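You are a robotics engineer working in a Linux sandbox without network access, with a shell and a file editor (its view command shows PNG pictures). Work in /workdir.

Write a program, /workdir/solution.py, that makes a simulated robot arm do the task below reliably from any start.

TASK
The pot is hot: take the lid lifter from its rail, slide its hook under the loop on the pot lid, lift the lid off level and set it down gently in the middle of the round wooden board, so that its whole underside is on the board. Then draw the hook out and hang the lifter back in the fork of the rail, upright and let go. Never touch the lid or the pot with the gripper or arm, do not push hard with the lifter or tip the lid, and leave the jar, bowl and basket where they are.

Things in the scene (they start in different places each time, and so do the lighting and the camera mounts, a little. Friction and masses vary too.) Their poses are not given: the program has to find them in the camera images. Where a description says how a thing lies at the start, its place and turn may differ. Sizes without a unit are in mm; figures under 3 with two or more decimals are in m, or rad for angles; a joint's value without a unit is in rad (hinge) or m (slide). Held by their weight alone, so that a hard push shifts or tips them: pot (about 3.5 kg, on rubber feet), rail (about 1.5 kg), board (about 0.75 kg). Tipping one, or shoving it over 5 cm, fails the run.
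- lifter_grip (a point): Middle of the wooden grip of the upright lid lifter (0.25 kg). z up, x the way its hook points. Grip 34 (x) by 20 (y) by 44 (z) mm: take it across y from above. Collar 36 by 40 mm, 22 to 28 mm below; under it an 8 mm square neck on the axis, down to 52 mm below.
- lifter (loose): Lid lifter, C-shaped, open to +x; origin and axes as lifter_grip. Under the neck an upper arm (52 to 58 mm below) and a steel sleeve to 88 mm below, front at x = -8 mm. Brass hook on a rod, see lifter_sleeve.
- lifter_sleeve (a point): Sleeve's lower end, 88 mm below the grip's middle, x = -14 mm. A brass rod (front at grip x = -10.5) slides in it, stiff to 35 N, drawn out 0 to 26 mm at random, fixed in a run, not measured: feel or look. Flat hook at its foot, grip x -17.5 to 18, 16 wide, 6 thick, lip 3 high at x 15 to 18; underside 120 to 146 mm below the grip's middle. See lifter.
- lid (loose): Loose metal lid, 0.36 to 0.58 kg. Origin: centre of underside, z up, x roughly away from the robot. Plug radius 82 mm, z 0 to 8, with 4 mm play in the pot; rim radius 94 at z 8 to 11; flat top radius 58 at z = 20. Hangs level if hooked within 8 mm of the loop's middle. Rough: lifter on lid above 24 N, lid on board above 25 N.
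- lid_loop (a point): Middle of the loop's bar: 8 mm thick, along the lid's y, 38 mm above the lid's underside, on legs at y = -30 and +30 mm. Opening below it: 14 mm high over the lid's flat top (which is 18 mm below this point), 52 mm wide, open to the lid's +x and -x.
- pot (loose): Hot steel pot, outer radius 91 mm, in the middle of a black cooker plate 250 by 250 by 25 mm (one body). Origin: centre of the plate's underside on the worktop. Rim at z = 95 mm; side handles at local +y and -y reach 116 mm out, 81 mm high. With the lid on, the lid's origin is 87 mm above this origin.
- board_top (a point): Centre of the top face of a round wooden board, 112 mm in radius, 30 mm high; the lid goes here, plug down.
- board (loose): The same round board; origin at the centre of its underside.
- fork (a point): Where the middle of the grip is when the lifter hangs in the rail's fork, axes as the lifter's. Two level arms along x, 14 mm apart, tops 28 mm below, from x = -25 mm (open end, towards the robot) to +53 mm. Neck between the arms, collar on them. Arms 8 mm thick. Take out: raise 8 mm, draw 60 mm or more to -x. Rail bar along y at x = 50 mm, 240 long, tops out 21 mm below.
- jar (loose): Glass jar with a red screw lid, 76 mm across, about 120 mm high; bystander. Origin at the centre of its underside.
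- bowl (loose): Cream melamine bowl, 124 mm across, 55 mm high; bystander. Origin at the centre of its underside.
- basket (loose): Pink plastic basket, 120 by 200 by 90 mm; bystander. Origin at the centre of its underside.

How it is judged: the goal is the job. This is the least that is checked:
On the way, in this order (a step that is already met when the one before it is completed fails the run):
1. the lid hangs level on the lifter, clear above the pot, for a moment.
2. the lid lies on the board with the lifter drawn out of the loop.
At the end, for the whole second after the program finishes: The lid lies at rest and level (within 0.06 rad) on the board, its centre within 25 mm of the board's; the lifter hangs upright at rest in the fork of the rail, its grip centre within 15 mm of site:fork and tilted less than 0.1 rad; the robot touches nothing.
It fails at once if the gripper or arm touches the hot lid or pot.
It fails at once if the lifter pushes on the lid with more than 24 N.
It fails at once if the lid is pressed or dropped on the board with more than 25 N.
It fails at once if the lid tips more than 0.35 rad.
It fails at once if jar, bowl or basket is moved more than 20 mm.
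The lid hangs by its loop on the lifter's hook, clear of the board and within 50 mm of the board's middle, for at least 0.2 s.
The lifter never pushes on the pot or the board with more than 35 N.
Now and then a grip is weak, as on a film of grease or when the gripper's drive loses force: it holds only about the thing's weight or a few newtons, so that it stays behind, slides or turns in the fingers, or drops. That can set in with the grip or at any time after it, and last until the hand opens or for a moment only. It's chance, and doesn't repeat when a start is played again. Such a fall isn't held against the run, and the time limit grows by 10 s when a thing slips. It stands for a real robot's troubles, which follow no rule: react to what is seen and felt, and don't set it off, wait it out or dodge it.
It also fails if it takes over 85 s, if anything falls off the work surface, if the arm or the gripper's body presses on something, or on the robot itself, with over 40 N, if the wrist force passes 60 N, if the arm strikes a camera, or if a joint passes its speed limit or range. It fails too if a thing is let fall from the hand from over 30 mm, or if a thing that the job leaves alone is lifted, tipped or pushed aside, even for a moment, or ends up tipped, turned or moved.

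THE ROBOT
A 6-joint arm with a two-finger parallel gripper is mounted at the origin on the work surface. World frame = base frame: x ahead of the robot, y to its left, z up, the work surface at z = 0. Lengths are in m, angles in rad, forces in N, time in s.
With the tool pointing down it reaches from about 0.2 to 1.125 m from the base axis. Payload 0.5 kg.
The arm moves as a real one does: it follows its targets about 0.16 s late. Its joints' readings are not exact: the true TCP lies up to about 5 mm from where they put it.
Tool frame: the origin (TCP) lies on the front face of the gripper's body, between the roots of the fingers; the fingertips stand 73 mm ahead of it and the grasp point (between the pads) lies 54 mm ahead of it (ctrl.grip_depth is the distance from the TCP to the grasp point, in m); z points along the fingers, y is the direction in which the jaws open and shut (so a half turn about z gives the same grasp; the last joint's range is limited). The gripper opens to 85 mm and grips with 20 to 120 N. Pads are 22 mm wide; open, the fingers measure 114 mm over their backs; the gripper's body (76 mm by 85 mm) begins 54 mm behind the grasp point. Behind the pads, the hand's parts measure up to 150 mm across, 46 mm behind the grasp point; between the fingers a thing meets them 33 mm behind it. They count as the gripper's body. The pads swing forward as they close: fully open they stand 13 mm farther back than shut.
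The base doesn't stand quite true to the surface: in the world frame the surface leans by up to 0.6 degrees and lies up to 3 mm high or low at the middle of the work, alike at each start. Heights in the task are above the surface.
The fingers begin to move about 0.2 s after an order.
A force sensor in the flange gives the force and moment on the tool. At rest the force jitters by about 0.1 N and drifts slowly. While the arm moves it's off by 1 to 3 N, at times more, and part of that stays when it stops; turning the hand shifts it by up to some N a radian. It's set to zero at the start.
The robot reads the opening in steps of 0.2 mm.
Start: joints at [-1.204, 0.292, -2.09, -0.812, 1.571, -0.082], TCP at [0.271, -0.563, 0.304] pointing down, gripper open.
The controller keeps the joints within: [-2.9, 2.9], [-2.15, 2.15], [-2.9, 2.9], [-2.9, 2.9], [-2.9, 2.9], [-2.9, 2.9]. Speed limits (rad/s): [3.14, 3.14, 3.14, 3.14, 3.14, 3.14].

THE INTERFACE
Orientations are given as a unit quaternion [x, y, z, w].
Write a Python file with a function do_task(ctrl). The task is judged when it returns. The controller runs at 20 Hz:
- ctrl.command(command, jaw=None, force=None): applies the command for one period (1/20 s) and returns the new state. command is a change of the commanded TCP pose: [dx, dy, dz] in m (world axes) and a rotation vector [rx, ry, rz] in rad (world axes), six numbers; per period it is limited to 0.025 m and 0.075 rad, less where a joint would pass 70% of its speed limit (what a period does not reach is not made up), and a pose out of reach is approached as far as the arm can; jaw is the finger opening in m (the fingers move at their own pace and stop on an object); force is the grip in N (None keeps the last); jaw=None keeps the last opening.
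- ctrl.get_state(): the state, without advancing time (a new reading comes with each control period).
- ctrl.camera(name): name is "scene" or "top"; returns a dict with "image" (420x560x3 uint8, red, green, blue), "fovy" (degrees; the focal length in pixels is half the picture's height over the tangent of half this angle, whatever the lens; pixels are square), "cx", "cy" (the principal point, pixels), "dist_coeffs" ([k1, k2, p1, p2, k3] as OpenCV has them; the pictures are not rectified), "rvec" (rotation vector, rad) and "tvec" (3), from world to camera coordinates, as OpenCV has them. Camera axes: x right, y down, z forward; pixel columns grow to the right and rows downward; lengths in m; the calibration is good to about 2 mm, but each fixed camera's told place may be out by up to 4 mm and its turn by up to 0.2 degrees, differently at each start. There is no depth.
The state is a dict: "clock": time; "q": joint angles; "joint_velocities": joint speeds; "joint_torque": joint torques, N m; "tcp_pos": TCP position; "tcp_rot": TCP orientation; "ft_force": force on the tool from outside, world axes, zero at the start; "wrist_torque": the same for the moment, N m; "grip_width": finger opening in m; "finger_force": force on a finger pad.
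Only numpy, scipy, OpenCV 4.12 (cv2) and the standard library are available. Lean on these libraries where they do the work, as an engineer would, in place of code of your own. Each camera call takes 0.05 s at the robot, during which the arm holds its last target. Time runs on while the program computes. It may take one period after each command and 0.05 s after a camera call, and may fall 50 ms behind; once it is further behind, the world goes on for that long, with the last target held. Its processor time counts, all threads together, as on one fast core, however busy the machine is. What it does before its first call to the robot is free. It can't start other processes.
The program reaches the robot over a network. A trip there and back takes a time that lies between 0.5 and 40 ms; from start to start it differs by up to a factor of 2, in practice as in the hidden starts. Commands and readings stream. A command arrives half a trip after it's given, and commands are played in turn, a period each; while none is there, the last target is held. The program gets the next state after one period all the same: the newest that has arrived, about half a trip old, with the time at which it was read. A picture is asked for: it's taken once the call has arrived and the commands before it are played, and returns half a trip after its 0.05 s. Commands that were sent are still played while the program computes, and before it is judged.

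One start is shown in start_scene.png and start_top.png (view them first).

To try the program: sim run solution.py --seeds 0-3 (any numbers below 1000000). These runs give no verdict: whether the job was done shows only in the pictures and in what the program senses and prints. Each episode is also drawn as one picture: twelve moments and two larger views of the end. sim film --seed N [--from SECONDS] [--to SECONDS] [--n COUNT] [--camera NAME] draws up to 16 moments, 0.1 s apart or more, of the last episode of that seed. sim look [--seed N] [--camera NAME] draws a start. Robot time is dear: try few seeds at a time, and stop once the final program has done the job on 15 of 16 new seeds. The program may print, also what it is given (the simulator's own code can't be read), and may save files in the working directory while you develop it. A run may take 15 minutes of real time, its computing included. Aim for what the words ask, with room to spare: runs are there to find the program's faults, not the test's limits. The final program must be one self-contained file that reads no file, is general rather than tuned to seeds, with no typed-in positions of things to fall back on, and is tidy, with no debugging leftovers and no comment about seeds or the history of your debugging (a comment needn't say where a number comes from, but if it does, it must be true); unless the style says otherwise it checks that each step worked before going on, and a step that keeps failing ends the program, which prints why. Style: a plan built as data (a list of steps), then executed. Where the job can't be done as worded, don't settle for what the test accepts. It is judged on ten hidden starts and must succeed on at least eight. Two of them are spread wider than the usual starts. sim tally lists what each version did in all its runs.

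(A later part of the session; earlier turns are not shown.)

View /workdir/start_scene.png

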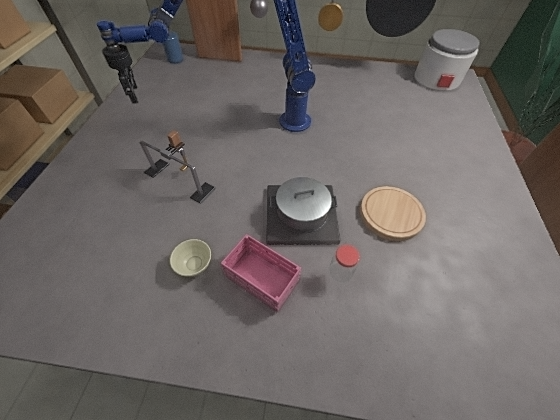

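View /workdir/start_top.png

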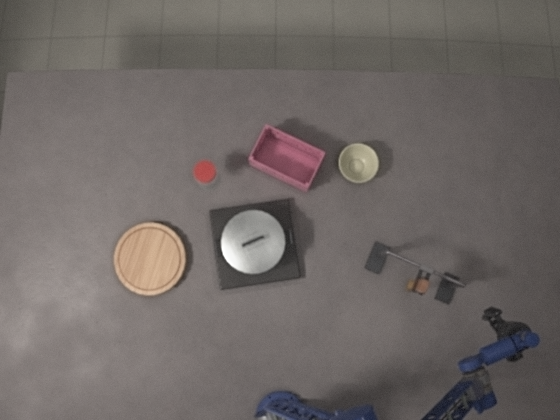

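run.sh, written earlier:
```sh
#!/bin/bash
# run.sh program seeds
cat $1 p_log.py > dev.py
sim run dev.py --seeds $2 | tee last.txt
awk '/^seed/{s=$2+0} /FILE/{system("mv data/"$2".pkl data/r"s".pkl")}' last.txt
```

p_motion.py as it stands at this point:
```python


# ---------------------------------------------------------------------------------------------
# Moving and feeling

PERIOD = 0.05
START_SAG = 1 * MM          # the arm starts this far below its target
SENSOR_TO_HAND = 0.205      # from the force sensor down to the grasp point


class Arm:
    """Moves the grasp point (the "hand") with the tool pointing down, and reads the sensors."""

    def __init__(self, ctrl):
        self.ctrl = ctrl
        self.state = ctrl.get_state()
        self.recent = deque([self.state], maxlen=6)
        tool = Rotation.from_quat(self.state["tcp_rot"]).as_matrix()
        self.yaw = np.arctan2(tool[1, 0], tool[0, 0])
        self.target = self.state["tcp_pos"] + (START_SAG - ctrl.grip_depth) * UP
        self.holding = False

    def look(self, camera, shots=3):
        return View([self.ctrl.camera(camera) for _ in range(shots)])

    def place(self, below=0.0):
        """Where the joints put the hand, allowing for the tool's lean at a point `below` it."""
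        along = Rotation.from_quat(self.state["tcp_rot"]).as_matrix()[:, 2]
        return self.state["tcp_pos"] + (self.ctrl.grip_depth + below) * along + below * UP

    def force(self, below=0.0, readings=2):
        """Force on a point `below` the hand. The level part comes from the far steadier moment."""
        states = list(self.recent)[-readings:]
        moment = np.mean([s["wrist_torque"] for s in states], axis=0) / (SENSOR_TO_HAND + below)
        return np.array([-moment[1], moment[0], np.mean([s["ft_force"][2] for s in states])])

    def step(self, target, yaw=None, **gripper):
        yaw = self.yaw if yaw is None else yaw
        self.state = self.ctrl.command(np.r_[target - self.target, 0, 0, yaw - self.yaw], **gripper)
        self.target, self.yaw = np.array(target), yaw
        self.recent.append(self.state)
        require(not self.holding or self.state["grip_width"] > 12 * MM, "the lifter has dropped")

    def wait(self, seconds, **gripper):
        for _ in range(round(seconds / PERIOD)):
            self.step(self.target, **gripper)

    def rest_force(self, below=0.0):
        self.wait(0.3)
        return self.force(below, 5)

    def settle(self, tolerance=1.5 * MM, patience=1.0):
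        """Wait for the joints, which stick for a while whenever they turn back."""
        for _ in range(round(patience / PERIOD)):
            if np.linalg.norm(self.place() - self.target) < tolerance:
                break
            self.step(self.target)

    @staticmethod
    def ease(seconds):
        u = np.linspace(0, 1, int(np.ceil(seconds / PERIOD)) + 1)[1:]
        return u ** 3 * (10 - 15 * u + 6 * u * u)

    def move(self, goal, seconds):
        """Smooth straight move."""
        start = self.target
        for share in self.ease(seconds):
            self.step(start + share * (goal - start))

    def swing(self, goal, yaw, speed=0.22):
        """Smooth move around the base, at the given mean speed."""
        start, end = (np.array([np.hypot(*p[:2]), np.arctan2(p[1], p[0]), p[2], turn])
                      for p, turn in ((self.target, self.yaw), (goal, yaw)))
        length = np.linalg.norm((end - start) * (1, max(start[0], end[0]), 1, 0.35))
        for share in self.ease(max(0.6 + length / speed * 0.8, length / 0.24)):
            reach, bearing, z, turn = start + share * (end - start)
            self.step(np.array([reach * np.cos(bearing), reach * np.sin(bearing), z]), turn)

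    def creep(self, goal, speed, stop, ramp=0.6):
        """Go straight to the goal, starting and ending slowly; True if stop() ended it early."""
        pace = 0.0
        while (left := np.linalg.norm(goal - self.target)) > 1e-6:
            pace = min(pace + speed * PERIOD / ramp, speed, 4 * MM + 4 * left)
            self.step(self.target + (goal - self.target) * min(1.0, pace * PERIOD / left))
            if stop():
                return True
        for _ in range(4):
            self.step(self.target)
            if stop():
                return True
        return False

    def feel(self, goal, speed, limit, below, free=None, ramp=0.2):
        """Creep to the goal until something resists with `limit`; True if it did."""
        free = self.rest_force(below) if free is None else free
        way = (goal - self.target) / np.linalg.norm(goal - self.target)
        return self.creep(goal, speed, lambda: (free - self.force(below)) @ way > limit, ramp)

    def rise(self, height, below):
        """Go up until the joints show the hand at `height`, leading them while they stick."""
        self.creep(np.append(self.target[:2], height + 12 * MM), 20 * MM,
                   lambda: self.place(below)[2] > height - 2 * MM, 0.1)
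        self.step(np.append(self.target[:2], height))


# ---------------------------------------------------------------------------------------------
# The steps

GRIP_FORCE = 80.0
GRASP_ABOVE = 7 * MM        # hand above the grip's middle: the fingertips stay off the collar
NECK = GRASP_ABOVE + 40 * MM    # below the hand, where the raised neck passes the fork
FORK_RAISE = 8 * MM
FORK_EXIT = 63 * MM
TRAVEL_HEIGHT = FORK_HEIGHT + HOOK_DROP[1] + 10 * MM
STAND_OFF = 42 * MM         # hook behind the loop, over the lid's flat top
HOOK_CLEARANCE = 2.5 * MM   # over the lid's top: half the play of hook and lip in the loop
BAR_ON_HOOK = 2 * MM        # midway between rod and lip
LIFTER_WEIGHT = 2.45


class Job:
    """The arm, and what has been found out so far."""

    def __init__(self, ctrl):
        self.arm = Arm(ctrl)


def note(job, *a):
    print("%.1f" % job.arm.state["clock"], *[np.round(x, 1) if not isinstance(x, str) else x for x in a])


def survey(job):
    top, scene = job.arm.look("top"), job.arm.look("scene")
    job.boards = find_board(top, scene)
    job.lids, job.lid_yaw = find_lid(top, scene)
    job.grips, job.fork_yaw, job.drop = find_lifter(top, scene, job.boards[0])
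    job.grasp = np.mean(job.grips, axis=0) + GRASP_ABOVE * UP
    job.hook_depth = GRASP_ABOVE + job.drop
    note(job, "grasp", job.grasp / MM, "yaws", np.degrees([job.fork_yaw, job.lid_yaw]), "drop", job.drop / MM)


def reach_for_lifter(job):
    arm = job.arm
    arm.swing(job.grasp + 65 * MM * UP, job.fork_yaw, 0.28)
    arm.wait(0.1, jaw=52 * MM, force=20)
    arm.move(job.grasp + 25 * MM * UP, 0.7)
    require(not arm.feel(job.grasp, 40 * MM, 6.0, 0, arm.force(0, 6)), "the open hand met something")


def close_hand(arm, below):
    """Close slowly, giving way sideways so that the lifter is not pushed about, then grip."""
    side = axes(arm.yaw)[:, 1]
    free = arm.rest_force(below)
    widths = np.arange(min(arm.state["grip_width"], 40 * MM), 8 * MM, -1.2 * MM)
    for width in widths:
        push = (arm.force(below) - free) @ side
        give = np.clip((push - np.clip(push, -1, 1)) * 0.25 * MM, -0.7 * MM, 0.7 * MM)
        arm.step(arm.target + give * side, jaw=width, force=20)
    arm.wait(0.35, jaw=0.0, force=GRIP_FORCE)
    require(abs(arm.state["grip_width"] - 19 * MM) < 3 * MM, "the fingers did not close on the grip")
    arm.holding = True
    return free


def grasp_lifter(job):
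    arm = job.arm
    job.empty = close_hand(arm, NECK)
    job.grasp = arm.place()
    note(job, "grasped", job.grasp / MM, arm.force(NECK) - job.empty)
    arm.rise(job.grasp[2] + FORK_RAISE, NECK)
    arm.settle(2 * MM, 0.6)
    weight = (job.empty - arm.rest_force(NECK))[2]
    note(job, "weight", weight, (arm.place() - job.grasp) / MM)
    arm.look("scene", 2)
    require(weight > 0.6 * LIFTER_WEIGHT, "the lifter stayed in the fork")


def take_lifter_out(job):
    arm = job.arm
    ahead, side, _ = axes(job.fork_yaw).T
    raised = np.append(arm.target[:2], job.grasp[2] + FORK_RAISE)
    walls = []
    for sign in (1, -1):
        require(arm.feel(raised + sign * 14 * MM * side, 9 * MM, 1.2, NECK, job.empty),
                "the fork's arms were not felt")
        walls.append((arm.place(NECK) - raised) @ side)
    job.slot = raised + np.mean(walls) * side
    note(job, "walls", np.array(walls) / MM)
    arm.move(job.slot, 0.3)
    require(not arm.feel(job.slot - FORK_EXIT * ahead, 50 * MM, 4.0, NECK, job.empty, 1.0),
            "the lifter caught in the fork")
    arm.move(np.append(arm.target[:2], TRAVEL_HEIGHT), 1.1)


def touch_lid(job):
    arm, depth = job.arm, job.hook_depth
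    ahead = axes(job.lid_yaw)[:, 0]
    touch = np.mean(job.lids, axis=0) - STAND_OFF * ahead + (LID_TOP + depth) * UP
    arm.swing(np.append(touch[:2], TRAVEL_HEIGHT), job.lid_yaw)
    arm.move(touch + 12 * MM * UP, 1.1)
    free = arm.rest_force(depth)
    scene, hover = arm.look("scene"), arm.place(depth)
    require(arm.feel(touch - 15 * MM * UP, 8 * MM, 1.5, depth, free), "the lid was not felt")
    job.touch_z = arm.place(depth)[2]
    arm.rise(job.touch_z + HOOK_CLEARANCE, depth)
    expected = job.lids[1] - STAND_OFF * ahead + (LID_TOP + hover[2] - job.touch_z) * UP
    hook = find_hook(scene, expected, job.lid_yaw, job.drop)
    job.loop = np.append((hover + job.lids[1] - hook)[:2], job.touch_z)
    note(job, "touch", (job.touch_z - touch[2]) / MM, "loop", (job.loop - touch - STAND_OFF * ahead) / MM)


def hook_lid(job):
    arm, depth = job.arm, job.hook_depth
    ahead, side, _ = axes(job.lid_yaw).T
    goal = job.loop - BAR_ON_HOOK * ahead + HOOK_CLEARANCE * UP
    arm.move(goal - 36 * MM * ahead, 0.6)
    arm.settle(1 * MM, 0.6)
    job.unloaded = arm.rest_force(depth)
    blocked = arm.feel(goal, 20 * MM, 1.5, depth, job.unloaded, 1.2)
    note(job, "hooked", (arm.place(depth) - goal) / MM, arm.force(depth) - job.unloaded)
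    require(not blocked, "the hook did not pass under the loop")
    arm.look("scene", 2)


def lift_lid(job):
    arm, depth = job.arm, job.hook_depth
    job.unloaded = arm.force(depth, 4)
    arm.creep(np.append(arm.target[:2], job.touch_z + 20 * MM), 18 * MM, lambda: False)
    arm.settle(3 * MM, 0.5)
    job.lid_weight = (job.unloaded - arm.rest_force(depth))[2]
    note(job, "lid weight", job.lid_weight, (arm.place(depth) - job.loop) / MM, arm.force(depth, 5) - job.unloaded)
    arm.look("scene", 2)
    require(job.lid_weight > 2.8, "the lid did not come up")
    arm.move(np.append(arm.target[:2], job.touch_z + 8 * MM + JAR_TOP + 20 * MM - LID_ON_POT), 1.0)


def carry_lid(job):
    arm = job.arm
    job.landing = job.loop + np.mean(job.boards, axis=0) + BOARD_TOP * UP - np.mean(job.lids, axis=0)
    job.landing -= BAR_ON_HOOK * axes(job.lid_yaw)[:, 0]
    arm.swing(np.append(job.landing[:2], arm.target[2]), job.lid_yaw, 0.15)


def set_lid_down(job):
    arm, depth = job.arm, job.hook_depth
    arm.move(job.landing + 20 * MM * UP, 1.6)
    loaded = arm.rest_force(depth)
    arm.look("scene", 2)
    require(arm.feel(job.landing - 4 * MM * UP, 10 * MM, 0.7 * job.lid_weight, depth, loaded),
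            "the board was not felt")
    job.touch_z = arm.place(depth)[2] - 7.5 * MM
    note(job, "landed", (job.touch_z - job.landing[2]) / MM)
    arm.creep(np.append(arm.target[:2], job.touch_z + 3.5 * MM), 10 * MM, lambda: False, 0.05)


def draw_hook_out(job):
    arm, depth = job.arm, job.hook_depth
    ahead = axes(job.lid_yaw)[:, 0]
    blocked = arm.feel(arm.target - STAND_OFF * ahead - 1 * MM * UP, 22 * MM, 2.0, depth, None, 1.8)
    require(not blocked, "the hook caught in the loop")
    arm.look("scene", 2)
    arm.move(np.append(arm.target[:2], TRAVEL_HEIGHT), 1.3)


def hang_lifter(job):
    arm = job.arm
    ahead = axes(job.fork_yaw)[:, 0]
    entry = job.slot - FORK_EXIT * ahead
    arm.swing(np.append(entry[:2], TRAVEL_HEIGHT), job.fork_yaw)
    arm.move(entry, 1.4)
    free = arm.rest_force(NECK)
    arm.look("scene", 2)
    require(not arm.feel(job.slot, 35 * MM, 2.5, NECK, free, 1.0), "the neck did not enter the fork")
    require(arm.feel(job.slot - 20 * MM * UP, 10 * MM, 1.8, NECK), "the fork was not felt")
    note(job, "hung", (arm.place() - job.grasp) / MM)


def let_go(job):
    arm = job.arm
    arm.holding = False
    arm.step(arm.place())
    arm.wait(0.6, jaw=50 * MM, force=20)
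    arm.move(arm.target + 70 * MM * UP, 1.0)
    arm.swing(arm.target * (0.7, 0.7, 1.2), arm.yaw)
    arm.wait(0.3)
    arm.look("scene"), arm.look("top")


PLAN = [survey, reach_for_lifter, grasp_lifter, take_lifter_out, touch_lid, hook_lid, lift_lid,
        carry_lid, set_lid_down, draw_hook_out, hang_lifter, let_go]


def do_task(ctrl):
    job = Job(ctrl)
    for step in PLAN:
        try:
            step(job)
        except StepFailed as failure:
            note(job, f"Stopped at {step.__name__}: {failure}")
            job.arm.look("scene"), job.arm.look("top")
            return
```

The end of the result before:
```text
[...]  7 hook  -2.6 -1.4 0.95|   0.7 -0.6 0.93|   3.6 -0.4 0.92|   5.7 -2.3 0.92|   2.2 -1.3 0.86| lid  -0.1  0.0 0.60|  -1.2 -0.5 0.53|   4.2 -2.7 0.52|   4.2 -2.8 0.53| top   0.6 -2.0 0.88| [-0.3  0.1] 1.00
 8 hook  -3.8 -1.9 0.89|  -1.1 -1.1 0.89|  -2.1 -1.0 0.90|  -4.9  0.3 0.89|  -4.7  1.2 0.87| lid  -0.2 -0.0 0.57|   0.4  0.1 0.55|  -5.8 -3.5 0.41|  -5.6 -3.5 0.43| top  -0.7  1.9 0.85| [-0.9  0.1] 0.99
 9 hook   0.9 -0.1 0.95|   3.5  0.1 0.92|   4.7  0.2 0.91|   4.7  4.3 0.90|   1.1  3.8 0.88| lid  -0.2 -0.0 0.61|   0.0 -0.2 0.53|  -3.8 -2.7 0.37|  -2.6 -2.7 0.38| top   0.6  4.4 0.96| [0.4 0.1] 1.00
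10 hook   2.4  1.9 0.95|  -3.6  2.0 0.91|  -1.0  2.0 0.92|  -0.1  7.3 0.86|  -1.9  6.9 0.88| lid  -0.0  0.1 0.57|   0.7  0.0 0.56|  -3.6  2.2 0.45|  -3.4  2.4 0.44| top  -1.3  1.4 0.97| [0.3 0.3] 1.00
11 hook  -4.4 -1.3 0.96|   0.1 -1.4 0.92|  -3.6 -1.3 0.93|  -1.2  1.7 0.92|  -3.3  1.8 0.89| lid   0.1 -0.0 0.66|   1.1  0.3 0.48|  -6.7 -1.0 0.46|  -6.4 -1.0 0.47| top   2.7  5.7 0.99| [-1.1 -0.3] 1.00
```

```bash
cd /workdir; cat > p_motion.py <<'E'


# ---------------------------------------------------------------------------------------------
# Moving and feeling

PERIOD = 0.05
START_SAG = 1 * MM          # the arm starts this far below its target
SENSOR_TO_HAND = 0.205      # from the force sensor down to the grasp point
GRIP_FORCE = 80.0
LIGHT_GRIP = 20.0


class Arm:
    """Moves the grasp point (the "hand") with the tool pointing down, and reads the sensors.

    Where a method takes `below`, that is how far under the hand the contact is expected.
    """

    def __init__(self, ctrl):
        self.ctrl = ctrl
        self.state = ctrl.get_state()
        self.recent = deque([self.state], maxlen=6)
        tool = Rotation.from_quat(self.state["tcp_rot"]).as_matrix()
        self.yaw = np.arctan2(tool[1, 0], tool[0, 0])
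        self.target = self.state["tcp_pos"] + (START_SAG - ctrl.grip_depth) * UP
        self.holding = False

    def look(self, camera="scene", shots=2):
        return View([self.ctrl.camera(camera) for _ in range(shots)])

    def place(self, below=0.0):
        """Where the joints put the hand, allowing for the tool's lean."""
        along = Rotation.from_quat(self.state["tcp_rot"]).as_matrix()[:, 2]
        return self.state["tcp_pos"] + (self.ctrl.grip_depth + below) * along + below * UP

    def force(self, below, readings=2):
        """Force from outside. Its level part is taken from the moment, which is far steadier."""
        states = list(self.recent)[-readings:]
        moment = np.mean([s["wrist_torque"] for s in states], axis=0) / (SENSOR_TO_HAND + below)
        return np.array([-moment[1], moment[0], np.mean([s["ft_force"][2] for s in states])])

    def rest_force(self, below):
        self.wait(0.3)
        return self.force(below, 4)

    def at_height(self, z):
        return np.append(self.target[:2], z)

    def step(self, target, yaw=None, **gripper):
        yaw = self.yaw if yaw is None else yaw
        self.state = self.ctrl.command(np.r_[target - self.target, 0, 0, yaw - self.yaw], **gripper)
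        self.target, self.yaw = np.array(target), yaw
        self.recent.append(self.state)
        if self.holding and self.state["grip_width"] < 12 * MM:
            self.holding = False
            raise StepFailed("the lifter has slid out of the fingers")

    def wait(self, seconds, **gripper):
        for _ in range(round(seconds / PERIOD)):
            self.step(self.target, **gripper)

    def settle(self, tolerance):
        """Give the joints time: they stick for a while whenever they turn back."""
        for _ in range(12):
            if np.linalg.norm(self.place() - self.target) < tolerance:
                break
            self.step(self.target)

    @staticmethod
    def ease(seconds):
        u = np.linspace(0, 1, int(np.ceil(seconds / PERIOD)) + 1)[1:]
        return u ** 3 * (10 - 15 * u + 6 * u * u)

    def move(self, goal, seconds, limit=8.0):
        """Smooth straight move that stops if the force changes by more than `limit`."""
        start, free = self.target, self.force(0, 4)
        for share in self.ease(seconds):
            self.step(start + share * (goal - start))
            if np.linalg.norm(self.force(0) - free) > limit and self.state["grip_width"] > 12 * MM:
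                self.step(self.place())
                raise StepFailed("something is in the way")

    def swing(self, goal, yaw, speed=0.24):
        """Smooth move around the base, at no more than the given mean speed."""
        start, end = (np.array([np.hypot(*p[:2]), np.arctan2(p[1], p[0]), p[2], turn])
                      for p, turn in ((self.target, self.yaw), (goal, yaw)))
        length = np.linalg.norm((end - start) * (1, max(start[0], end[0]), 1, 0.35))
        for share in self.ease(max(0.6 + 0.8 * length / speed, length / speed)):
            reach, bearing, z, turn = start + share * (end - start)
            self.step(np.array([reach * np.cos(bearing), reach * np.sin(bearing), z]), turn)

    def creep(self, goal, speed, stop=lambda: False, ramp=0.2):
        """Go straight to the goal, taking `ramp` seconds to get going; True if stop() ended it."""
        pace = 0.0
        while (left := np.linalg.norm(goal - self.target)) > 1e-6:
            pace = min(pace + speed * PERIOD / ramp, speed, 8 * MM + 4 * left)
            self.step(self.target + (goal - self.target) * min(1.0, pace * PERIOD / left))
            if stop():
                return True
        for _ in range(3):
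            self.step(self.target)
            if stop():
                return True
        return False

    def feel(self, goal, speed, limit, below, free, ramp=0.2):
        """Creep to the goal until something resists by `limit` more than `free`; True if it did."""
        way = (goal - self.target) / max(np.linalg.norm(goal - self.target), 1e-6)
        return self.creep(goal, speed, lambda: (free - self.force(below)) @ way > limit, ramp)

    def rise(self, height, below):
        """Go up until the joints show the hand at `height`, leading them while they stick."""
        self.creep(self.at_height(height + 12 * MM), 20 * MM,
                   lambda: self.place(below)[2] > height - 2 * MM, 0.1)
        self.step(self.at_height(height))

    def open(self, width):
        self.holding = False
        self.wait(0.5, jaw=width, force=LIGHT_GRIP)

    def close(self):
        """Close on the lifter's grip, giving way sideways so as not to push it about."""
        side = axes(self.yaw)[:, 1]
        free = self.force(0, 4)
        for width in np.arange(min(self.state["grip_width"], 40 * MM), 9 * MM, -1.2 * MM):
            push = (self.force(0) - free) @ side
            give = np.clip((push - np.clip(push, -1, 1)) * 0.25 * MM, -0.7 * MM, 0.7 * MM)
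            self.step(self.target + give * side, jaw=width, force=LIGHT_GRIP)
        self.wait(0.3, jaw=0.0, force=GRIP_FORCE)
        require(abs(self.state["grip_width"] - 19 * MM) < 3 * MM, "the fingers missed the grip")
        self.holding = True


# ---------------------------------------------------------------------------------------------
# The steps

GRASP_ABOVE = 7 * MM            # hand over the grip's middle: the fingertips stay off the collar
NECK = GRASP_ABOVE + 40 * MM    # below the hand, where the raised neck passes the fork's arms
FORK_RAISE = 8 * MM
FORK_EXIT = 63 * MM
TRAVEL_HEIGHT = FORK_HEIGHT + HOOK_DROP[1] + 10 * MM
STAND_OFF = 42 * MM             # hook behind the loop, over the lid's flat top
HOOK_CLEARANCE = 2.5 * MM       # over the lid's top: half the play of hook and lip in the loop
HOOK_PLAY = 8 * MM              # from lying on the lid's top to meeting the bar
ROD_AT_BAR = 6.5 * MM           # hook past the loop's middle when the rod meets the bar
ROD_GAP = 5.5 * MM              # left between rod and bar for lifting
TRIAL_LIFT = 12 * MM
CARRY_HEIGHT = JAR_TOP + 20 * MM    # of the lid's underside
CENTRED = 13 * MM               # lid off the board's middle; at 18 mm its rim would overhang
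SLIPPED = 9 * MM                # more than cameras and joints disagree about the hook


class Job:
    """The arm, and what has been found out so far.

    The cameras and the joints disagree by some millimetres, so places are kept in two ways:
    as the scene camera sees them, and as places for the hand.
    """

    def __init__(self, ctrl):
        self.arm = Arm(ctrl)
        self.lookout = self.arm.target + 20 * MM * UP, self.arm.yaw     # hides nothing
        self.fork_yaw = self.lid_yaw = self.drop = None
        # As the scene camera sees them:
        self.fork = None        # the grip's middle in the fork
        self.lid = None         # the lid's origin, where it last lay or is being laid
        self.spot = None        # the middle of the board's top
        self.hook_offset = None     # from the hand to the hook of a lifter that has not slipped
        # Places for the hand:
        self.grasp = None       # holding the lifter as it hangs in the fork
        self.slot = None        # the same, raised, with the neck midway between the arms
        self.loop = None        # with the hook on the lid's top, under the middle of the bar
        self.level = None       # height of `loop` for a lifter that has not slipped
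        # Forces with the hand empty, with the lifter, and the lid's weight:
        self.empty = self.unloaded = self.lid_weight = None
        # Pictures to compare later ones with:
        self.at_start = self.over_fork = None
        self.slipped = False

    @property
    def depth(self):
        """Of the hook below the hand."""
        return GRASP_ABOVE + self.drop

    @property
    def ahead(self):
        """The way the hook points."""
        return axes(self.arm.yaw)[:, 0]

    def hook_expected(self):
        return self.arm.place(self.depth) + self.hook_offset

    def hook_stray(self):
        """How far ahead of its proper place the hook looks. Hanging lower looks like that too."""
        expected = self.hook_expected()
        return (find_hook(self.arm.look(), expected, self.arm.yaw, self.drop) - expected) @ self.ahead

    def lifter_solids(self, hand):
        """Wood and brass of the lifter, as the scene camera would see them for that hand."""
        grip = hand + self.hook_offset + self.drop * UP
        return (placed(grip_solids(), grip, self.arm.yaw),
                placed(hook_solids(self.drop), grip, self.arm.yaw))


def survey(job):
    top, scene = job.arm.look("top", 3), job.arm.look("scene", 3)
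    boards = find_board(top, scene)
    lids, job.lid_yaw = find_lid(top, scene)
    grips, job.fork_yaw, job.drop = find_lifter(top, scene, boards[0])
    job.at_start, job.fork, job.lid = scene, grips[1], lids[1]
    job.spot = job.lid + np.mean(boards, axis=0) + BOARD_TOP * UP - np.mean(lids, axis=0)
    job.grasp = np.mean(grips, axis=0) + GRASP_ABOVE * UP
    job.loop = np.mean(lids, axis=0) + (LID_TOP + job.depth) * UP
    job.level = job.loop[2]
    job.hook_offset = job.fork - job.drop * UP - job.grasp


def reach_for_lifter(job):
    arm = job.arm
    arm.swing(job.grasp + 65 * MM * UP, job.fork_yaw)
    arm.wait(PERIOD, jaw=52 * MM, force=LIGHT_GRIP)
    arm.move(job.grasp + 25 * MM * UP, 0.7)
    require(not arm.feel(job.grasp, 40 * MM, 5.0, 0, arm.force(0, 6)), "the open hand met something")


def grasp_lifter(job):
    job.empty = job.arm.rest_force(NECK)
    job.arm.close()
    job.grasp, job.slipped = job.arm.place(), False


def raise_lifter(job):
    arm = job.arm
    before, start = arm.look(), arm.place(NECK)
    arm.rise(job.grasp[2] + FORK_RAISE, NECK)

    # Feel for both of the fork's arms, to leave and come back midway between them.
    side, raised = axes(job.fork_yaw)[:, 1], arm.target
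    walls = []
    for sign in (1, -1):
        require(arm.feel(raised + sign * 14 * MM * side, 9 * MM, 1.2, NECK, job.empty),
                "the fork's arms were not felt")
        walls.append((arm.place(NECK) - raised) @ side)
    job.slot = raised + np.mean(walls) * side
    arm.move(job.slot, 0.3)
    arm.settle(1.5 * MM)

    weight = (job.empty - arm.rest_force(NECK))[2]
    grip, hook = job.lifter_solids(start)
    shift = shift_between(before, arm.look(), grip + hook, 5)
    rates = before.rates(job.fork, UP, side)
    lag = np.linalg.lstsq(rates, before.rates(job.fork, *np.eye(3)) @ (arm.place(NECK) - start) - shift)[0]
    note(job, "walls", np.array(walls) / MM, "weight", weight, "lag", lag / MM)  #DEV
    require(weight > 1.2 and lag[0] < 5 * MM, "the lifter stayed behind in the fork")


def draw_lifter_out(job):
    arm = job.arm
    require(not arm.feel(job.slot - FORK_EXIT * job.ahead, 55 * MM, 4.0, NECK, job.empty, 0.9),
            "the lifter caught in the fork")
    arm.move(arm.at_height(TRAVEL_HEIGHT), 1.1)
    arm.wait(0.15)
    job.over_fork = arm.look(), arm.place(NECK)


def touch_lid(job):
    """Lay the hook on the lid behind the loop: that gives the height, and a picture the rest."""
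    arm, depth = job.arm, job.depth
    behind = -STAND_OFF * axes(job.lid_yaw)[:, 0]
    arm.swing(np.append((job.loop + behind)[:2], TRAVEL_HEIGHT), job.lid_yaw)
    arm.wait(0.1)
    stray = job.hook_stray()
    job.slipped = abs(stray) > SLIPPED
    touch = np.append((job.loop + behind)[:2], job.level)
    if job.slipped:
        touch = job.lid + LID_TOP * UP + behind - job.hook_offset - stray * job.ahead
    arm.move(touch + (11 * MM + job.slipped * 1.2 * max(stray, 0)) * UP, 1.1)

    job.unloaded = arm.rest_force(depth)
    scene, hover = arm.look(), arm.place(depth)
    require(arm.feel(touch - 15 * MM * UP, 7 * MM, 1.5, depth, job.unloaded), "the lid was not felt")
    height = arm.place(depth)[2]
    arm.rise(height + HOOK_CLEARANCE, depth)
    hook = find_hook(scene, job.lid + behind + (LID_TOP + hover[2] - height) * UP, arm.yaw, job.drop)
    job.loop = np.append((hover + job.lid - hook)[:2], height)
    job.slipped |= height > job.level + SLIPPED
    note(job, "stray", stray / MM, "touch", (height - job.level) / MM, "loop", (job.loop - touch + behind)[:2] / MM)  #DEV
    if not job.slipped:
        job.level = height


def slide_hook_under(job):
    arm = job.arm
    under = job.loop + HOOK_CLEARANCE * UP
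    arm.move(under - (STAND_OFF - 3 * MM) * job.ahead, 0.5)
    arm.settle(1 * MM)
    job.unloaded = arm.force(job.depth, 4)
    require(not arm.feel(under - 3 * MM * job.ahead, 20 * MM, 1.5, job.depth, job.unloaded, 1.2),
            "the hook did not pass under the loop")


def seat_hook(job):
    """Go on until the rod meets the bar, which tells exactly how deep the hook is in."""
    arm = job.arm
    require(not job.slipped, "the lifter has slipped in the fingers")
    require(arm.feel(job.loop + HOOK_CLEARANCE * UP + 19 * MM * job.ahead, 9 * MM, 0.7, job.depth,
                     job.unloaded, 0.1), "the loop's bar was not felt")
    note(job, "seat", ((arm.place(job.depth) - job.loop) @ job.ahead - ROD_AT_BAR) / MM)  #DEV
    job.loop = job.loop + ((arm.place(job.depth) - job.loop) @ job.ahead - ROD_AT_BAR) * job.ahead
    arm.move(job.loop + (ROD_AT_BAR - ROD_GAP) * job.ahead + 5 * MM * UP, 0.4)


def lift_lid(job):
    """Lift the lid a little, make sure that it came along, and lift it clear."""
    arm, depth = job.arm, job.depth
    resting = refind_lid(arm.look(), job.lid)
    arm.creep(arm.at_height(job.loop[2] + HOOK_PLAY + TRIAL_LIFT), 18 * MM)
    arm.settle(3 * MM)
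    job.lid_weight = (job.unloaded - arm.rest_force(depth))[2]
    scene = arm.look()
    expected = resting + (arm.place(depth)[2] - job.loop[2] - HOOK_PLAY) * UP
    shift = scene.project(refind_lid(scene, expected)) - scene.project(expected)
    lag = -np.linalg.lstsq(scene.rates(expected, UP), shift)[0][0]
    note(job, "lid weight", job.lid_weight, "lag", lag / MM)  #DEV
    require(job.lid_weight > 2.2 and lag < 0.6 * TRIAL_LIFT, "the lid did not come up")
    arm.move(arm.at_height(job.loop[2] + HOOK_PLAY + CARRY_HEIGHT - job.lid[2]), 1.0)


def carry_lid(job):
    arm, way = job.arm, job.spot - job.lid
    arm.swing(arm.target + way * (1, 1, 0), job.lid_yaw, 0.16)
    job.lid, job.loop, job.level = job.spot, job.loop + way, job.level + way[2]


def set_lid_down(job):
    arm, depth = job.arm, job.depth
    arm.wait(0.1)
    stray = job.hook_stray()
    spare = 11 * MM + (1.2 * stray if stray > SLIPPED else 0)
    arm.move(arm.at_height(job.loop[2] + HOOK_PLAY + spare), 1.5, 4.0)
    loaded = arm.rest_force(depth)
    require(arm.feel(arm.at_height(job.level - 4 * MM), 10 * MM, 0.6 * job.lid_weight, depth, loaded),
            "the board was not felt")
    job.loop = np.append(job.loop[:2], arm.place(depth)[2] - HOOK_PLAY + 0.5 * MM)
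    arm.creep(arm.at_height(job.loop[2] + HOOK_CLEARANCE + 1 * MM), 10 * MM, ramp=PERIOD)
    job.unloaded = arm.rest_force(depth)
    note(job, "stray", stray / MM, "landed", (job.loop[2] - job.level) / MM)  #DEV
    require(job.loop[2] < job.level + SLIPPED, "the lifter has slipped in the fingers")


def draw_hook_out(job):
    arm = job.arm
    require(not arm.feel(job.loop - STAND_OFF * job.ahead + HOOK_CLEARANCE * UP, 22 * MM, 1.0,
                         job.depth, job.unloaded, 1.7), "the hook caught in the loop")
    scene = arm.look()
    job.lid = refind_lid(scene, job.lid)
    hook = find_hook(scene, job.lid - STAND_OFF * job.ahead + (LID_TOP + HOOK_CLEARANCE) * UP,
                     arm.yaw, job.drop)
    job.loop = np.append((arm.place(job.depth) + job.lid - hook)[:2], job.loop[2])
    note(job, "out", (job.lid - hook) @ job.ahead / MM, "lid off", (job.lid - job.spot) / MM)  #DEV
    require((job.lid - hook) @ job.ahead > 27 * MM, "the hook is still in the loop")


def check_lid(job):
    require(np.linalg.norm(job.lid - job.spot) < CENTRED, "the lid is not in the middle of the board")


def lift_lifter(job):
    job.arm.move(job.arm.at_height(max(TRAVEL_HEIGHT, job.arm.target[2])), 1.2)


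def enter_fork(job):
    arm = job.arm
    entry = job.slot - FORK_EXIT * axes(job.fork_yaw)[:, 0]
    arm.swing(np.append(entry[:2], TRAVEL_HEIGHT), job.fork_yaw)
    arm.wait(0.15)

    # The hand is where it was on the way out. Any change in the picture is slip in the fingers:
    # a slide moves grip and hook alike, a turn moves the hook forwards or back.
    (before, hand), scene = job.over_fork, arm.look()
    grip, hook = job.lifter_solids(hand)
    moved = before.rates(hand, *np.eye(3)) @ (arm.place(NECK) - hand)
    shifts = [shift_between(before, scene, solids) - moved for solids in (grip, hook)]
    rates = [before.rates(np.vstack(solids).mean(axis=0), -UP, job.ahead) for solids in (grip, hook)]
    slide, turn = np.linalg.lstsq(np.vstack([rates[0] * (1, 0.1), rates[1]]), np.hstack(shifts))[0]
    change = slide * UP - turn * NECK / job.depth * job.ahead
    note(job, "slide, turn", slide / MM, turn / MM)  #DEV

    arm.move(entry + slide * UP - max(turn, 0) * job.ahead, 1.3)
    job.unloaded = arm.rest_force(NECK)
    require(not arm.feel(job.slot + change, 35 * MM, 2.0, NECK, job.unloaded, 0.9),
            "the neck did not enter the fork")


def lower_onto_fork(job):
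    arm = job.arm
    require(arm.feel(arm.at_height(job.grasp[2] - 10 * MM), 10 * MM, 1.8, NECK, job.unloaded),
            "the fork was not felt")
    note(job, "hung", (arm.place() - job.grasp) / MM)  #DEV


def let_go(job):
    arm = job.arm
    arm.step(arm.place())
    arm.open(52 * MM)
    arm.move(arm.at_height(job.grasp[2] + 110 * MM), 1.2)
    arm.wait(0.3)


def check_lifter(job):
    scene = job.arm.look()
    solids = placed(grip_solids() + hook_solids(job.drop), job.fork, job.fork_yaw)
    shift = shift_between(job.at_start, scene, solids)
    off = np.linalg.solve(scene.rates(job.fork, (1, 0, 0), (0, 1, 0)), shift)
    note(job, "lifter off", off / MM)  #DEV
    require(np.linalg.norm(off) < 10 * MM, "the lifter does not hang where it did")


# ---------------------------------------------------------------------------------------------
# Ways back from a failed step

def pause(job):
    job.arm.wait(0.3)


def go_to_lookout(job):
    job.arm.swing(*job.lookout)
    job.arm.wait(0.3)


def put_back_and_open(job):
    """With the neck still in the fork: lay the collar on it, and ready the hand to grip anew."""
    arm = job.arm
    arm.move(np.append(job.grasp[:2], arm.target[2]), 0.8)
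    arm.feel(job.grasp, 15 * MM, 0.0, NECK, job.empty)
    arm.open(45 * MM)
    arm.feel(job.grasp, 15 * MM, 5.0, NECK, job.empty)


def lower_hook_onto_lid(job):
    arm = job.arm
    require(arm.holding, "the lifter has been dropped")
    free = arm.force(job.depth, 4)
    free[2] = job.unloaded[2]
    require(arm.feel(arm.at_height(job.level - 12 * MM), 10 * MM, 1.5, job.depth, free),
            "the lid was not felt")
    job.loop = np.append(job.loop[:2], arm.place(job.depth)[2])


def clear_lid_top(job):
    job.arm.rise(job.loop[2] + HOOK_CLEARANCE, job.depth)
    job.arm.settle(1 * MM)
    job.unloaded = job.arm.rest_force(job.depth)


def regrip_in_loop(job):
    """Stand the lifter on the lid, where the loop keeps it from toppling, and grip it anew."""
    arm, was_holding = job.arm, job.arm.holding
    if was_holding:
        lower_hook_onto_lid(job)
    arm.step(arm.place())
    arm.open(36 * MM if was_holding else 60 * MM)

    scene = arm.look()
    job.lid = refind_lid(scene, job.lid)
    hook = find_hook(scene, job.lid + LID_TOP * UP, arm.yaw, job.drop)
    require(np.linalg.norm((hook - job.lid)[:2]) < 25 * MM, "the lifter does not stand in the loop")
    way = (hook - job.hook_expected()) * (1, 1, 0)
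    way = (way @ job.ahead) * job.ahead if was_holding else way
    note(job, "regrip", way / MM, (arm.place()[2] - job.level) / MM, (job.lid - hook) / MM)  #DEV
    arm.move(arm.target + way, 0.5)
    arm.feel(arm.at_height(job.level), 30 * MM, 3.0, 0, arm.force(0, 4))
    arm.settle(1 * MM)
    arm.close()

    job.loop = arm.place(job.depth) + (job.lid - hook) * (1, 1, 0)
    job.level, job.slipped = job.loop[2], False
    clear_lid_top(job)


def back_hook_out(job):
    arm = job.arm
    goal = np.append((job.loop - (STAND_OFF + 3 * MM) * job.ahead)[:2], arm.target[2])
    arm.move(arm.target - 3 * MM * job.ahead, 0.3)
    require(not arm.feel(goal, 22 * MM, 3.0, job.depth, job.unloaded, 1.0), "the hook is stuck")


def hook_back_under(job):
    job.arm.move(np.append(job.loop[:2], job.arm.target[2]), 0.8)


def relocate_lid(job):
    scene = job.arm.look()
    lid = refind_lid(scene, job.lid)
    job.loop, job.lid = job.loop + lid - job.lid, lid
    job.lid_yaw = fit_loop(scene, lid, job.lid_yaw)[1]


def back_out_of_fork(job):
    arm = job.arm
    require(arm.holding, "the lifter has been dropped")
    arm.move(np.append((job.slot - FORK_EXIT * job.ahead)[:2], arm.target[2]), 1.2)


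def allow_for_fork(job):
    """Take the lifter again from where it is seen to hang."""
    scene = job.arm.look()
    solids = placed(grip_solids() + hook_solids(job.drop), job.fork, job.fork_yaw)
    shift = shift_between(job.at_start, scene, solids)
    off = np.append(np.linalg.solve(scene.rates(job.fork, (1, 0, 0), (0, 1, 0)), shift), 0)
    job.grasp = job.grasp + off
E
echo
```

```bash
cd /workdir; python3 - <<'E'
s=open('p_motion.py').read()
def rep(a,b):
    global s
    assert s.count(a)==1,(s.count(a),a); s=s.replace(a,b)
def between(a,b,new):
    global s
    i=s.index(a); j=s.index(b,i) if b else len(s); s=s[:i]+new+s[j:]
between('    @staticmethod','    def creep','''    def halt(self):
        """Stand still for a moment, and find out whether the lifter is still in the fingers."""
        held, self.holding = self.holding, False
        self.wait(0.25)
        self.holding = held and self.state["grip_width"] > EMPTY_WIDTH

    @staticmethod
    def ease(seconds, ramp):
        """Share of the way after each period, speeding up and slowing down over `ramp` seconds."""
        count = int(np.ceil(seconds / PERIOD))
        times = (np.arange(count) + 0.5) * PERIOD
        pace = 1 - np.cos(np.pi * np.minimum(np.minimum(times, times[::-1]) / ramp, 1))
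        return np.cumsum(pace) / pace.sum()

    def move(self, goal, seconds):
        """Smooth straight move through what should be free space."""
        start, free = self.target, self.force(0, 4)
        way = (goal - start) / max(np.linalg.norm(goal - start), 1e-6)
        for share in self.ease(seconds, seconds / 2):
            self.step(start + share * (goal - start))
            if (free - self.force(0)) @ way > 8.0:
                self.step(self.place())
                raise StepFailed("something is in the way")

    def swing(self, goal, yaw, speed=0.42, ramp=0.8):
        """Smooth move around the base."""
        start, end = (np.array([np.hypot(*p[:2]), np.arctan2(p[1], p[0]), p[2], turn])
                      for p, turn in ((self.target, self.yaw), (goal, yaw)))
        length = np.linalg.norm((end - start) * (1, max(start[0], end[0]), 1, 0.35))
        ramp = min(ramp, 0.1 + 3 * np.sqrt(length))
        for share in self.ease(max(length / speed, ramp) + ramp, ramp):
            reach, bearing, z, turn = start + share * (end - start)
            self.step(np.array([reach * np.cos(bearing), reach * np.sin(bearing), z]), turn)

''')
rep('''self.holding and self.state["grip_width"] < 12 * MM''','''self.holding and self.state["grip_width"] < EMPTY_WIDTH''')
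rep('LIGHT_GRIP = 20.0\n','LIGHT_GRIP = 20.0\nEMPTY_WIDTH = 12 * MM       # fingers closer than this have lost the grip\n')
rep('CENTRED = 13','CENTRED = 15')
rep('''    job.loop = np.mean(lids, axis=0) + (LID_TOP + job.depth) * UP
    job.level = job.loop[2]
    job.hook_offset = job.fork - job.drop * UP - job.grasp
''','''    job.level = LID_ON_POT + LID_TOP + job.depth
''')
rep('''    job.slot = raised + np.mean(walls) * side
''','''    job.slot = raised + np.mean(walls) * side
    job.hook_offset = job.fork - job.drop * UP - (job.slot - FORK_RAISE * UP)
''')
rep('''            "the lifter caught in the fork")
    arm.move''','''            "the lifter caught in the fork")


def leave_fork(job):
    arm = job.arm
    arm.move''')
between('    arm.swing(np.append((job.loop + behind)','    arm.move(touch + (11','''    touch = np.append((job.lid + behind - job.hook_offset)[:2], job.level)
    arm.swing(np.append(touch[:2], TRAVEL_HEIGHT), job.lid_yaw)
    arm.wait(0.1)
    stray = job.hook_stray()
    job.slipped = abs(stray) > SLIPPED
    touch -= job.slipped * stray * job.ahead
''')
rep('job.lid_yaw, 0.16)','job.lid_yaw, 0.25, 1.0)')
rep('HOOK_PLAY + spare), 1.5, 4.0)','HOOK_PLAY + spare), 1.5)')
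between('def check_lifter','# -----','''def check_lifter(job):
    off = job.lifter_off_fork()
    note(job, "lifter off", off / MM)  #DEV
    require(np.linalg.norm(off) < 10 * MM, "the lifter does not hang where it did")


''')
rep('''                placed(hook_solids(self.drop), grip, self.arm.yaw))
''','''                placed(hook_solids(self.drop), grip, self.arm.yaw))

    def lifter_off_fork(self):
        """How far the hanging lifter is from where it hung at the start."""
        scene = self.arm.look()
        solids = placed(grip_solids() + hook_solids(self.drop), self.fork, self.fork_yaw)
        shift = shift_between(self.at_start, scene, solids)
        return np.append(np.linalg.solve(scene.rates(self.fork, (1, 0, 0), (0, 1, 0)), shift), 0)
''')
rep('''    arm = job.arm
    arm.move(np.append(job.grasp[:2], arm.target[2]), 0.8)
''','''    arm = job.arm
    require(arm.holding, "the lifter has been dropped")
    arm.move(np.append(job.grasp[:2], arm.target[2]), 0.8)
''')
rep('''    job.loop, job.lid = job.loop + lid - job.lid, lid
    job.lid_yaw = fit_loop(scene, lid, job.lid_yaw)[1]
''','''    job.lid, job.lid_yaw = lid, fit_loop(scene, lid, job.lid_yaw)[1]
''')
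rep('''    scene = job.arm.look()
    lid = refind_lid''','''    require(job.arm.holding, "the lifter has been dropped")
    scene = job.arm.look()
    lid = refind_lid''')
rep('''def pause(job):
    job.arm.wait(0.3)


''','')
between('def back_out_of_fork',None,'''def back_out_of_fork(job):
    """Back out, and aim anew according to what stopped the lifter."""
    arm, side = job.arm, axes(job.fork_yaw)[:, 1]
    require(arm.holding, "the lifter has been dropped")
    if (job.slot - arm.place(NECK)) @ job.ahead > 36 * MM:      # only the collar meets it so early
        job.slot = job.slot + 6 * MM * UP
    else:                                                       # the arms' ends deflect the neck
        job.slot = job.slot + np.sign((arm.force(NECK, 4) - job.unloaded) @ side) * 3 * MM * side
    arm.move(np.append((job.slot - FORK_EXIT * job.ahead)[:2], arm.target[2]), 1.0)


def shift_lifter(job):
    """Take the hanging lifter again and bring it over its proper place."""
    arm = job.arm
    off = (job.lifter_off_fork() @ job.ahead) * job.ahead
    job.grasp = job.grasp + off
    reach_for_lifter(job)
    grasp_lifter(job)
    arm.rise(job.grasp[2] + FORK_RAISE, NECK)
    arm.move(arm.target - off, 0.8)
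    job.unloaded = arm.rest_force(NECK)


# ---------------------------------------------------------------------------------------------
# The plan

TRIES = 3

# A step's action raises StepFailed unless it worked. Its remedy then runs some actions and names
# the step to go on from; `after_slip` takes its place if the lifter is known to sit badly.
Step = namedtuple("Step", "action remedy after_slip", defaults=(None, None))
Remedy = namedtuple("Remedy", "actions resume")

LOOK_AGAIN = Remedy([let_go, go_to_lookout], survey)
REGRIP_IN_FORK = Remedy([put_back_and_open], grasp_lifter)
REGRIP_ON_POT = Remedy([regrip_in_loop], seat_hook)

PLAN = [
    Step(survey, Remedy([], survey)),
    Step(reach_for_lifter, LOOK_AGAIN),
    Step(grasp_lifter, LOOK_AGAIN),
    Step(raise_lifter, REGRIP_IN_FORK),
    Step(draw_lifter_out, REGRIP_IN_FORK),
    Step(leave_fork),
    Step(touch_lid, Remedy([lift_lifter, relocate_lid], touch_lid)),
    Step(slide_hook_under, Remedy([back_hook_out, lift_lifter, relocate_lid], touch_lid),
         Remedy([back_hook_out, lift_lifter, enter_fork, put_back_and_open], grasp_lifter)),
    Step(seat_hook, REGRIP_ON_POT),
    Step(lift_lid, REGRIP_ON_POT),
    Step(carry_lid),
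    Step(set_lid_down, Remedy([regrip_in_loop], draw_hook_out)),
    Step(draw_hook_out, Remedy([hook_back_under, lower_hook_onto_lid, clear_lid_top], draw_hook_out)),
    Step(check_lid, Remedy([], slide_hook_under)),
    Step(lift_lifter),
    Step(enter_fork, Remedy([back_out_of_fork, lift_lifter], enter_fork)),
    Step(lower_onto_fork),
    Step(let_go),
    Step(check_lifter, Remedy([shift_lifter], lower_onto_fork)),
]


def attempt(job, actions):
    """Run the actions in turn; say why and return False if one fails."""
    for action in actions:
        try:
            action(job)
        except StepFailed as failure:
            print(f"{job.arm.state['clock']:.1f} s: {action.__name__} failed: {failure}.")
            job.arm.halt()
            return False
    return True


def do_task(ctrl):
    job, failures, index = Job(ctrl), Counter(), 0
    while index < len(PLAN):
        step = PLAN[index]
        if attempt(job, [step.action]):
            index += 1
            continue
        failures[index] += 1
        remedy = step.after_slip if job.slipped and step.after_slip else step.remedy
        if remedy is None or failures[index] == TRIES or not attempt(job, remedy.actions):
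            print(f"Giving up at {step.action.__name__}, for the reason above.")
            return
        index = [s.action for s in PLAN].index(remedy.resume)
    print(f"Done: the lid lies {np.linalg.norm(job.lid - job.spot) / MM:.0f} mm from the middle "
          "of the board, and the lifter hangs in its fork.")
''')
open('p_motion.py','w').write(s)
E
cat > p_note.py <<'E'

def note(job, *a):
    print("%.1f" % job.arm.state["clock"], *[np.round(x, 1) if not isinstance(x, str) else x for x in a])
E
cat > build.sh <<'E'
cat p_vision.py p_motion.py p_note.py > exp.py
cat p_vision.py p_motion.py | grep -v '#DEV' > solution.py
E
sh build.sh; ./run.sh exp.py 4,12,13,14
```

```text
seed 4: ran (33.56 s, 0.81 s of it while the program computed)
  peaks (forces smoothed over 0.04 s; joint_speed as a share of its limit): {'wrist_N': 8.17, 'joint_speed': 0.18}
  printed:
    11.4 walls [ 4. -2.] weight 2.7 lag [ 2.4 -0.4]
    21.8 stray -2.2 touch -3.9 loop [-0.5 -6.3]
    28.0 s: seat_hook failed: the loop's bar was not felt.
    28.9 regrip [-14.2  -0.9  -0. ] 3.1 [ -4.7   0.8 -20. ]
    32.0 s: regrip_in_loop failed: the fingers missed the grip.
    Giving up at seat_hook, for the reason above.
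    FILE 489867b9
seed 12: ran (53.06 s, 0.47 s of it while the program computed)
  peaks (forces smoothed over 0.04 s; joint_speed as a share of its limit): {'wrist_N': 8.22, 'joint_speed': 0.27}
  printed:
    10.8 walls [ 1.9 -2.7] weight 2.8 lag [ 1.4 -0. ]
    20.7 stray 3.1 touch -1.3 loop [-4.9  1.3]
    26.1 seat 5.8
    28.1 lid weight 4.5 lag 4.6
    36.8 stray 11.0 landed 1.8
    39.8 out 41.7 lid off [ 5.7 -1.6  0. ]
    44.0 slide, turn 0.7 -0.0
    49.6 hung [ 0.5 -1.  -0. ]
    51.6 lifter off [1.3 0.4 0. ]
    Done: the lid lies 6 mm from the middle of the board, and the lifter hangs in its fork.
    FILE a686fec3
seed 13: ran (53.32 s, 0.57 s of it while the program computed)
  peaks (forces smoothed over 0.04 s; joint_speed as a share of its limit): {'wrist_N': 8.54, 'joint_speed': 0.21}
  printed:
    10.8 walls [ 3.4 -1.9] weight 3.0 lag [3.3 0.1]
    20.6 stray 1.0 touch -0.0 loop [-2.9 -0.3]
    25.8 seat 2.9
    27.8 lid weight 5.4 lag 3.6
    37.0 stray 10.3 landed 0.2
    40.0 out 44.6 lid off [ 8.8 -2.   0. ]
    44.3 slide, turn 0.7 -0.3
    49.8 hung [0.8 0.2 0. ]
    51.9 lifter off [ 0.7 -1.1  0. ]
    Done: the lid lies 9 mm from the middle of the board, and the lifter hangs in its fork.
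    FILE f5e97ad5
seed 14: ran (31.45 s, 0.59 s of it while the program computed)
  peaks (forces smoothed over 0.04 s; joint_speed as a share of its limit): {'wrist_N': 7.38, 'joint_speed': 0.18}
  printed:
    12.6 walls [ 1.8 -3.6] weight 2.6 lag [ 6.4 -2.3]
    12.6 s: raise_lifter failed: the lifter stayed behind in the fork.
    21.1 walls [ 1.9 -4.2] weight 0.4 lag [ 8.6 -1.4]
    21.1 s: raise_lifter failed: the lifter stayed behind in the fork.
    29.8 walls [ 2.3 -2.3] weight 2.5 lag [ 6.6 -2.5]
    29.8 s: raise_lifter failed: the lifter stayed behind in the fork.
    Giving up at raise_lifter, for the reason above.
    FILE beaf1df9
seed 4 drawn, picture: /workdir/pics/film_34_4.png
seed 12 drawn, picture: /workdir/pics/film_34_12.png
seed 13 drawn, picture: /workdir/pics/film_34_13.png
seed 14 drawn, picture: /workdir/pics/film_34_14.png
4 run
```

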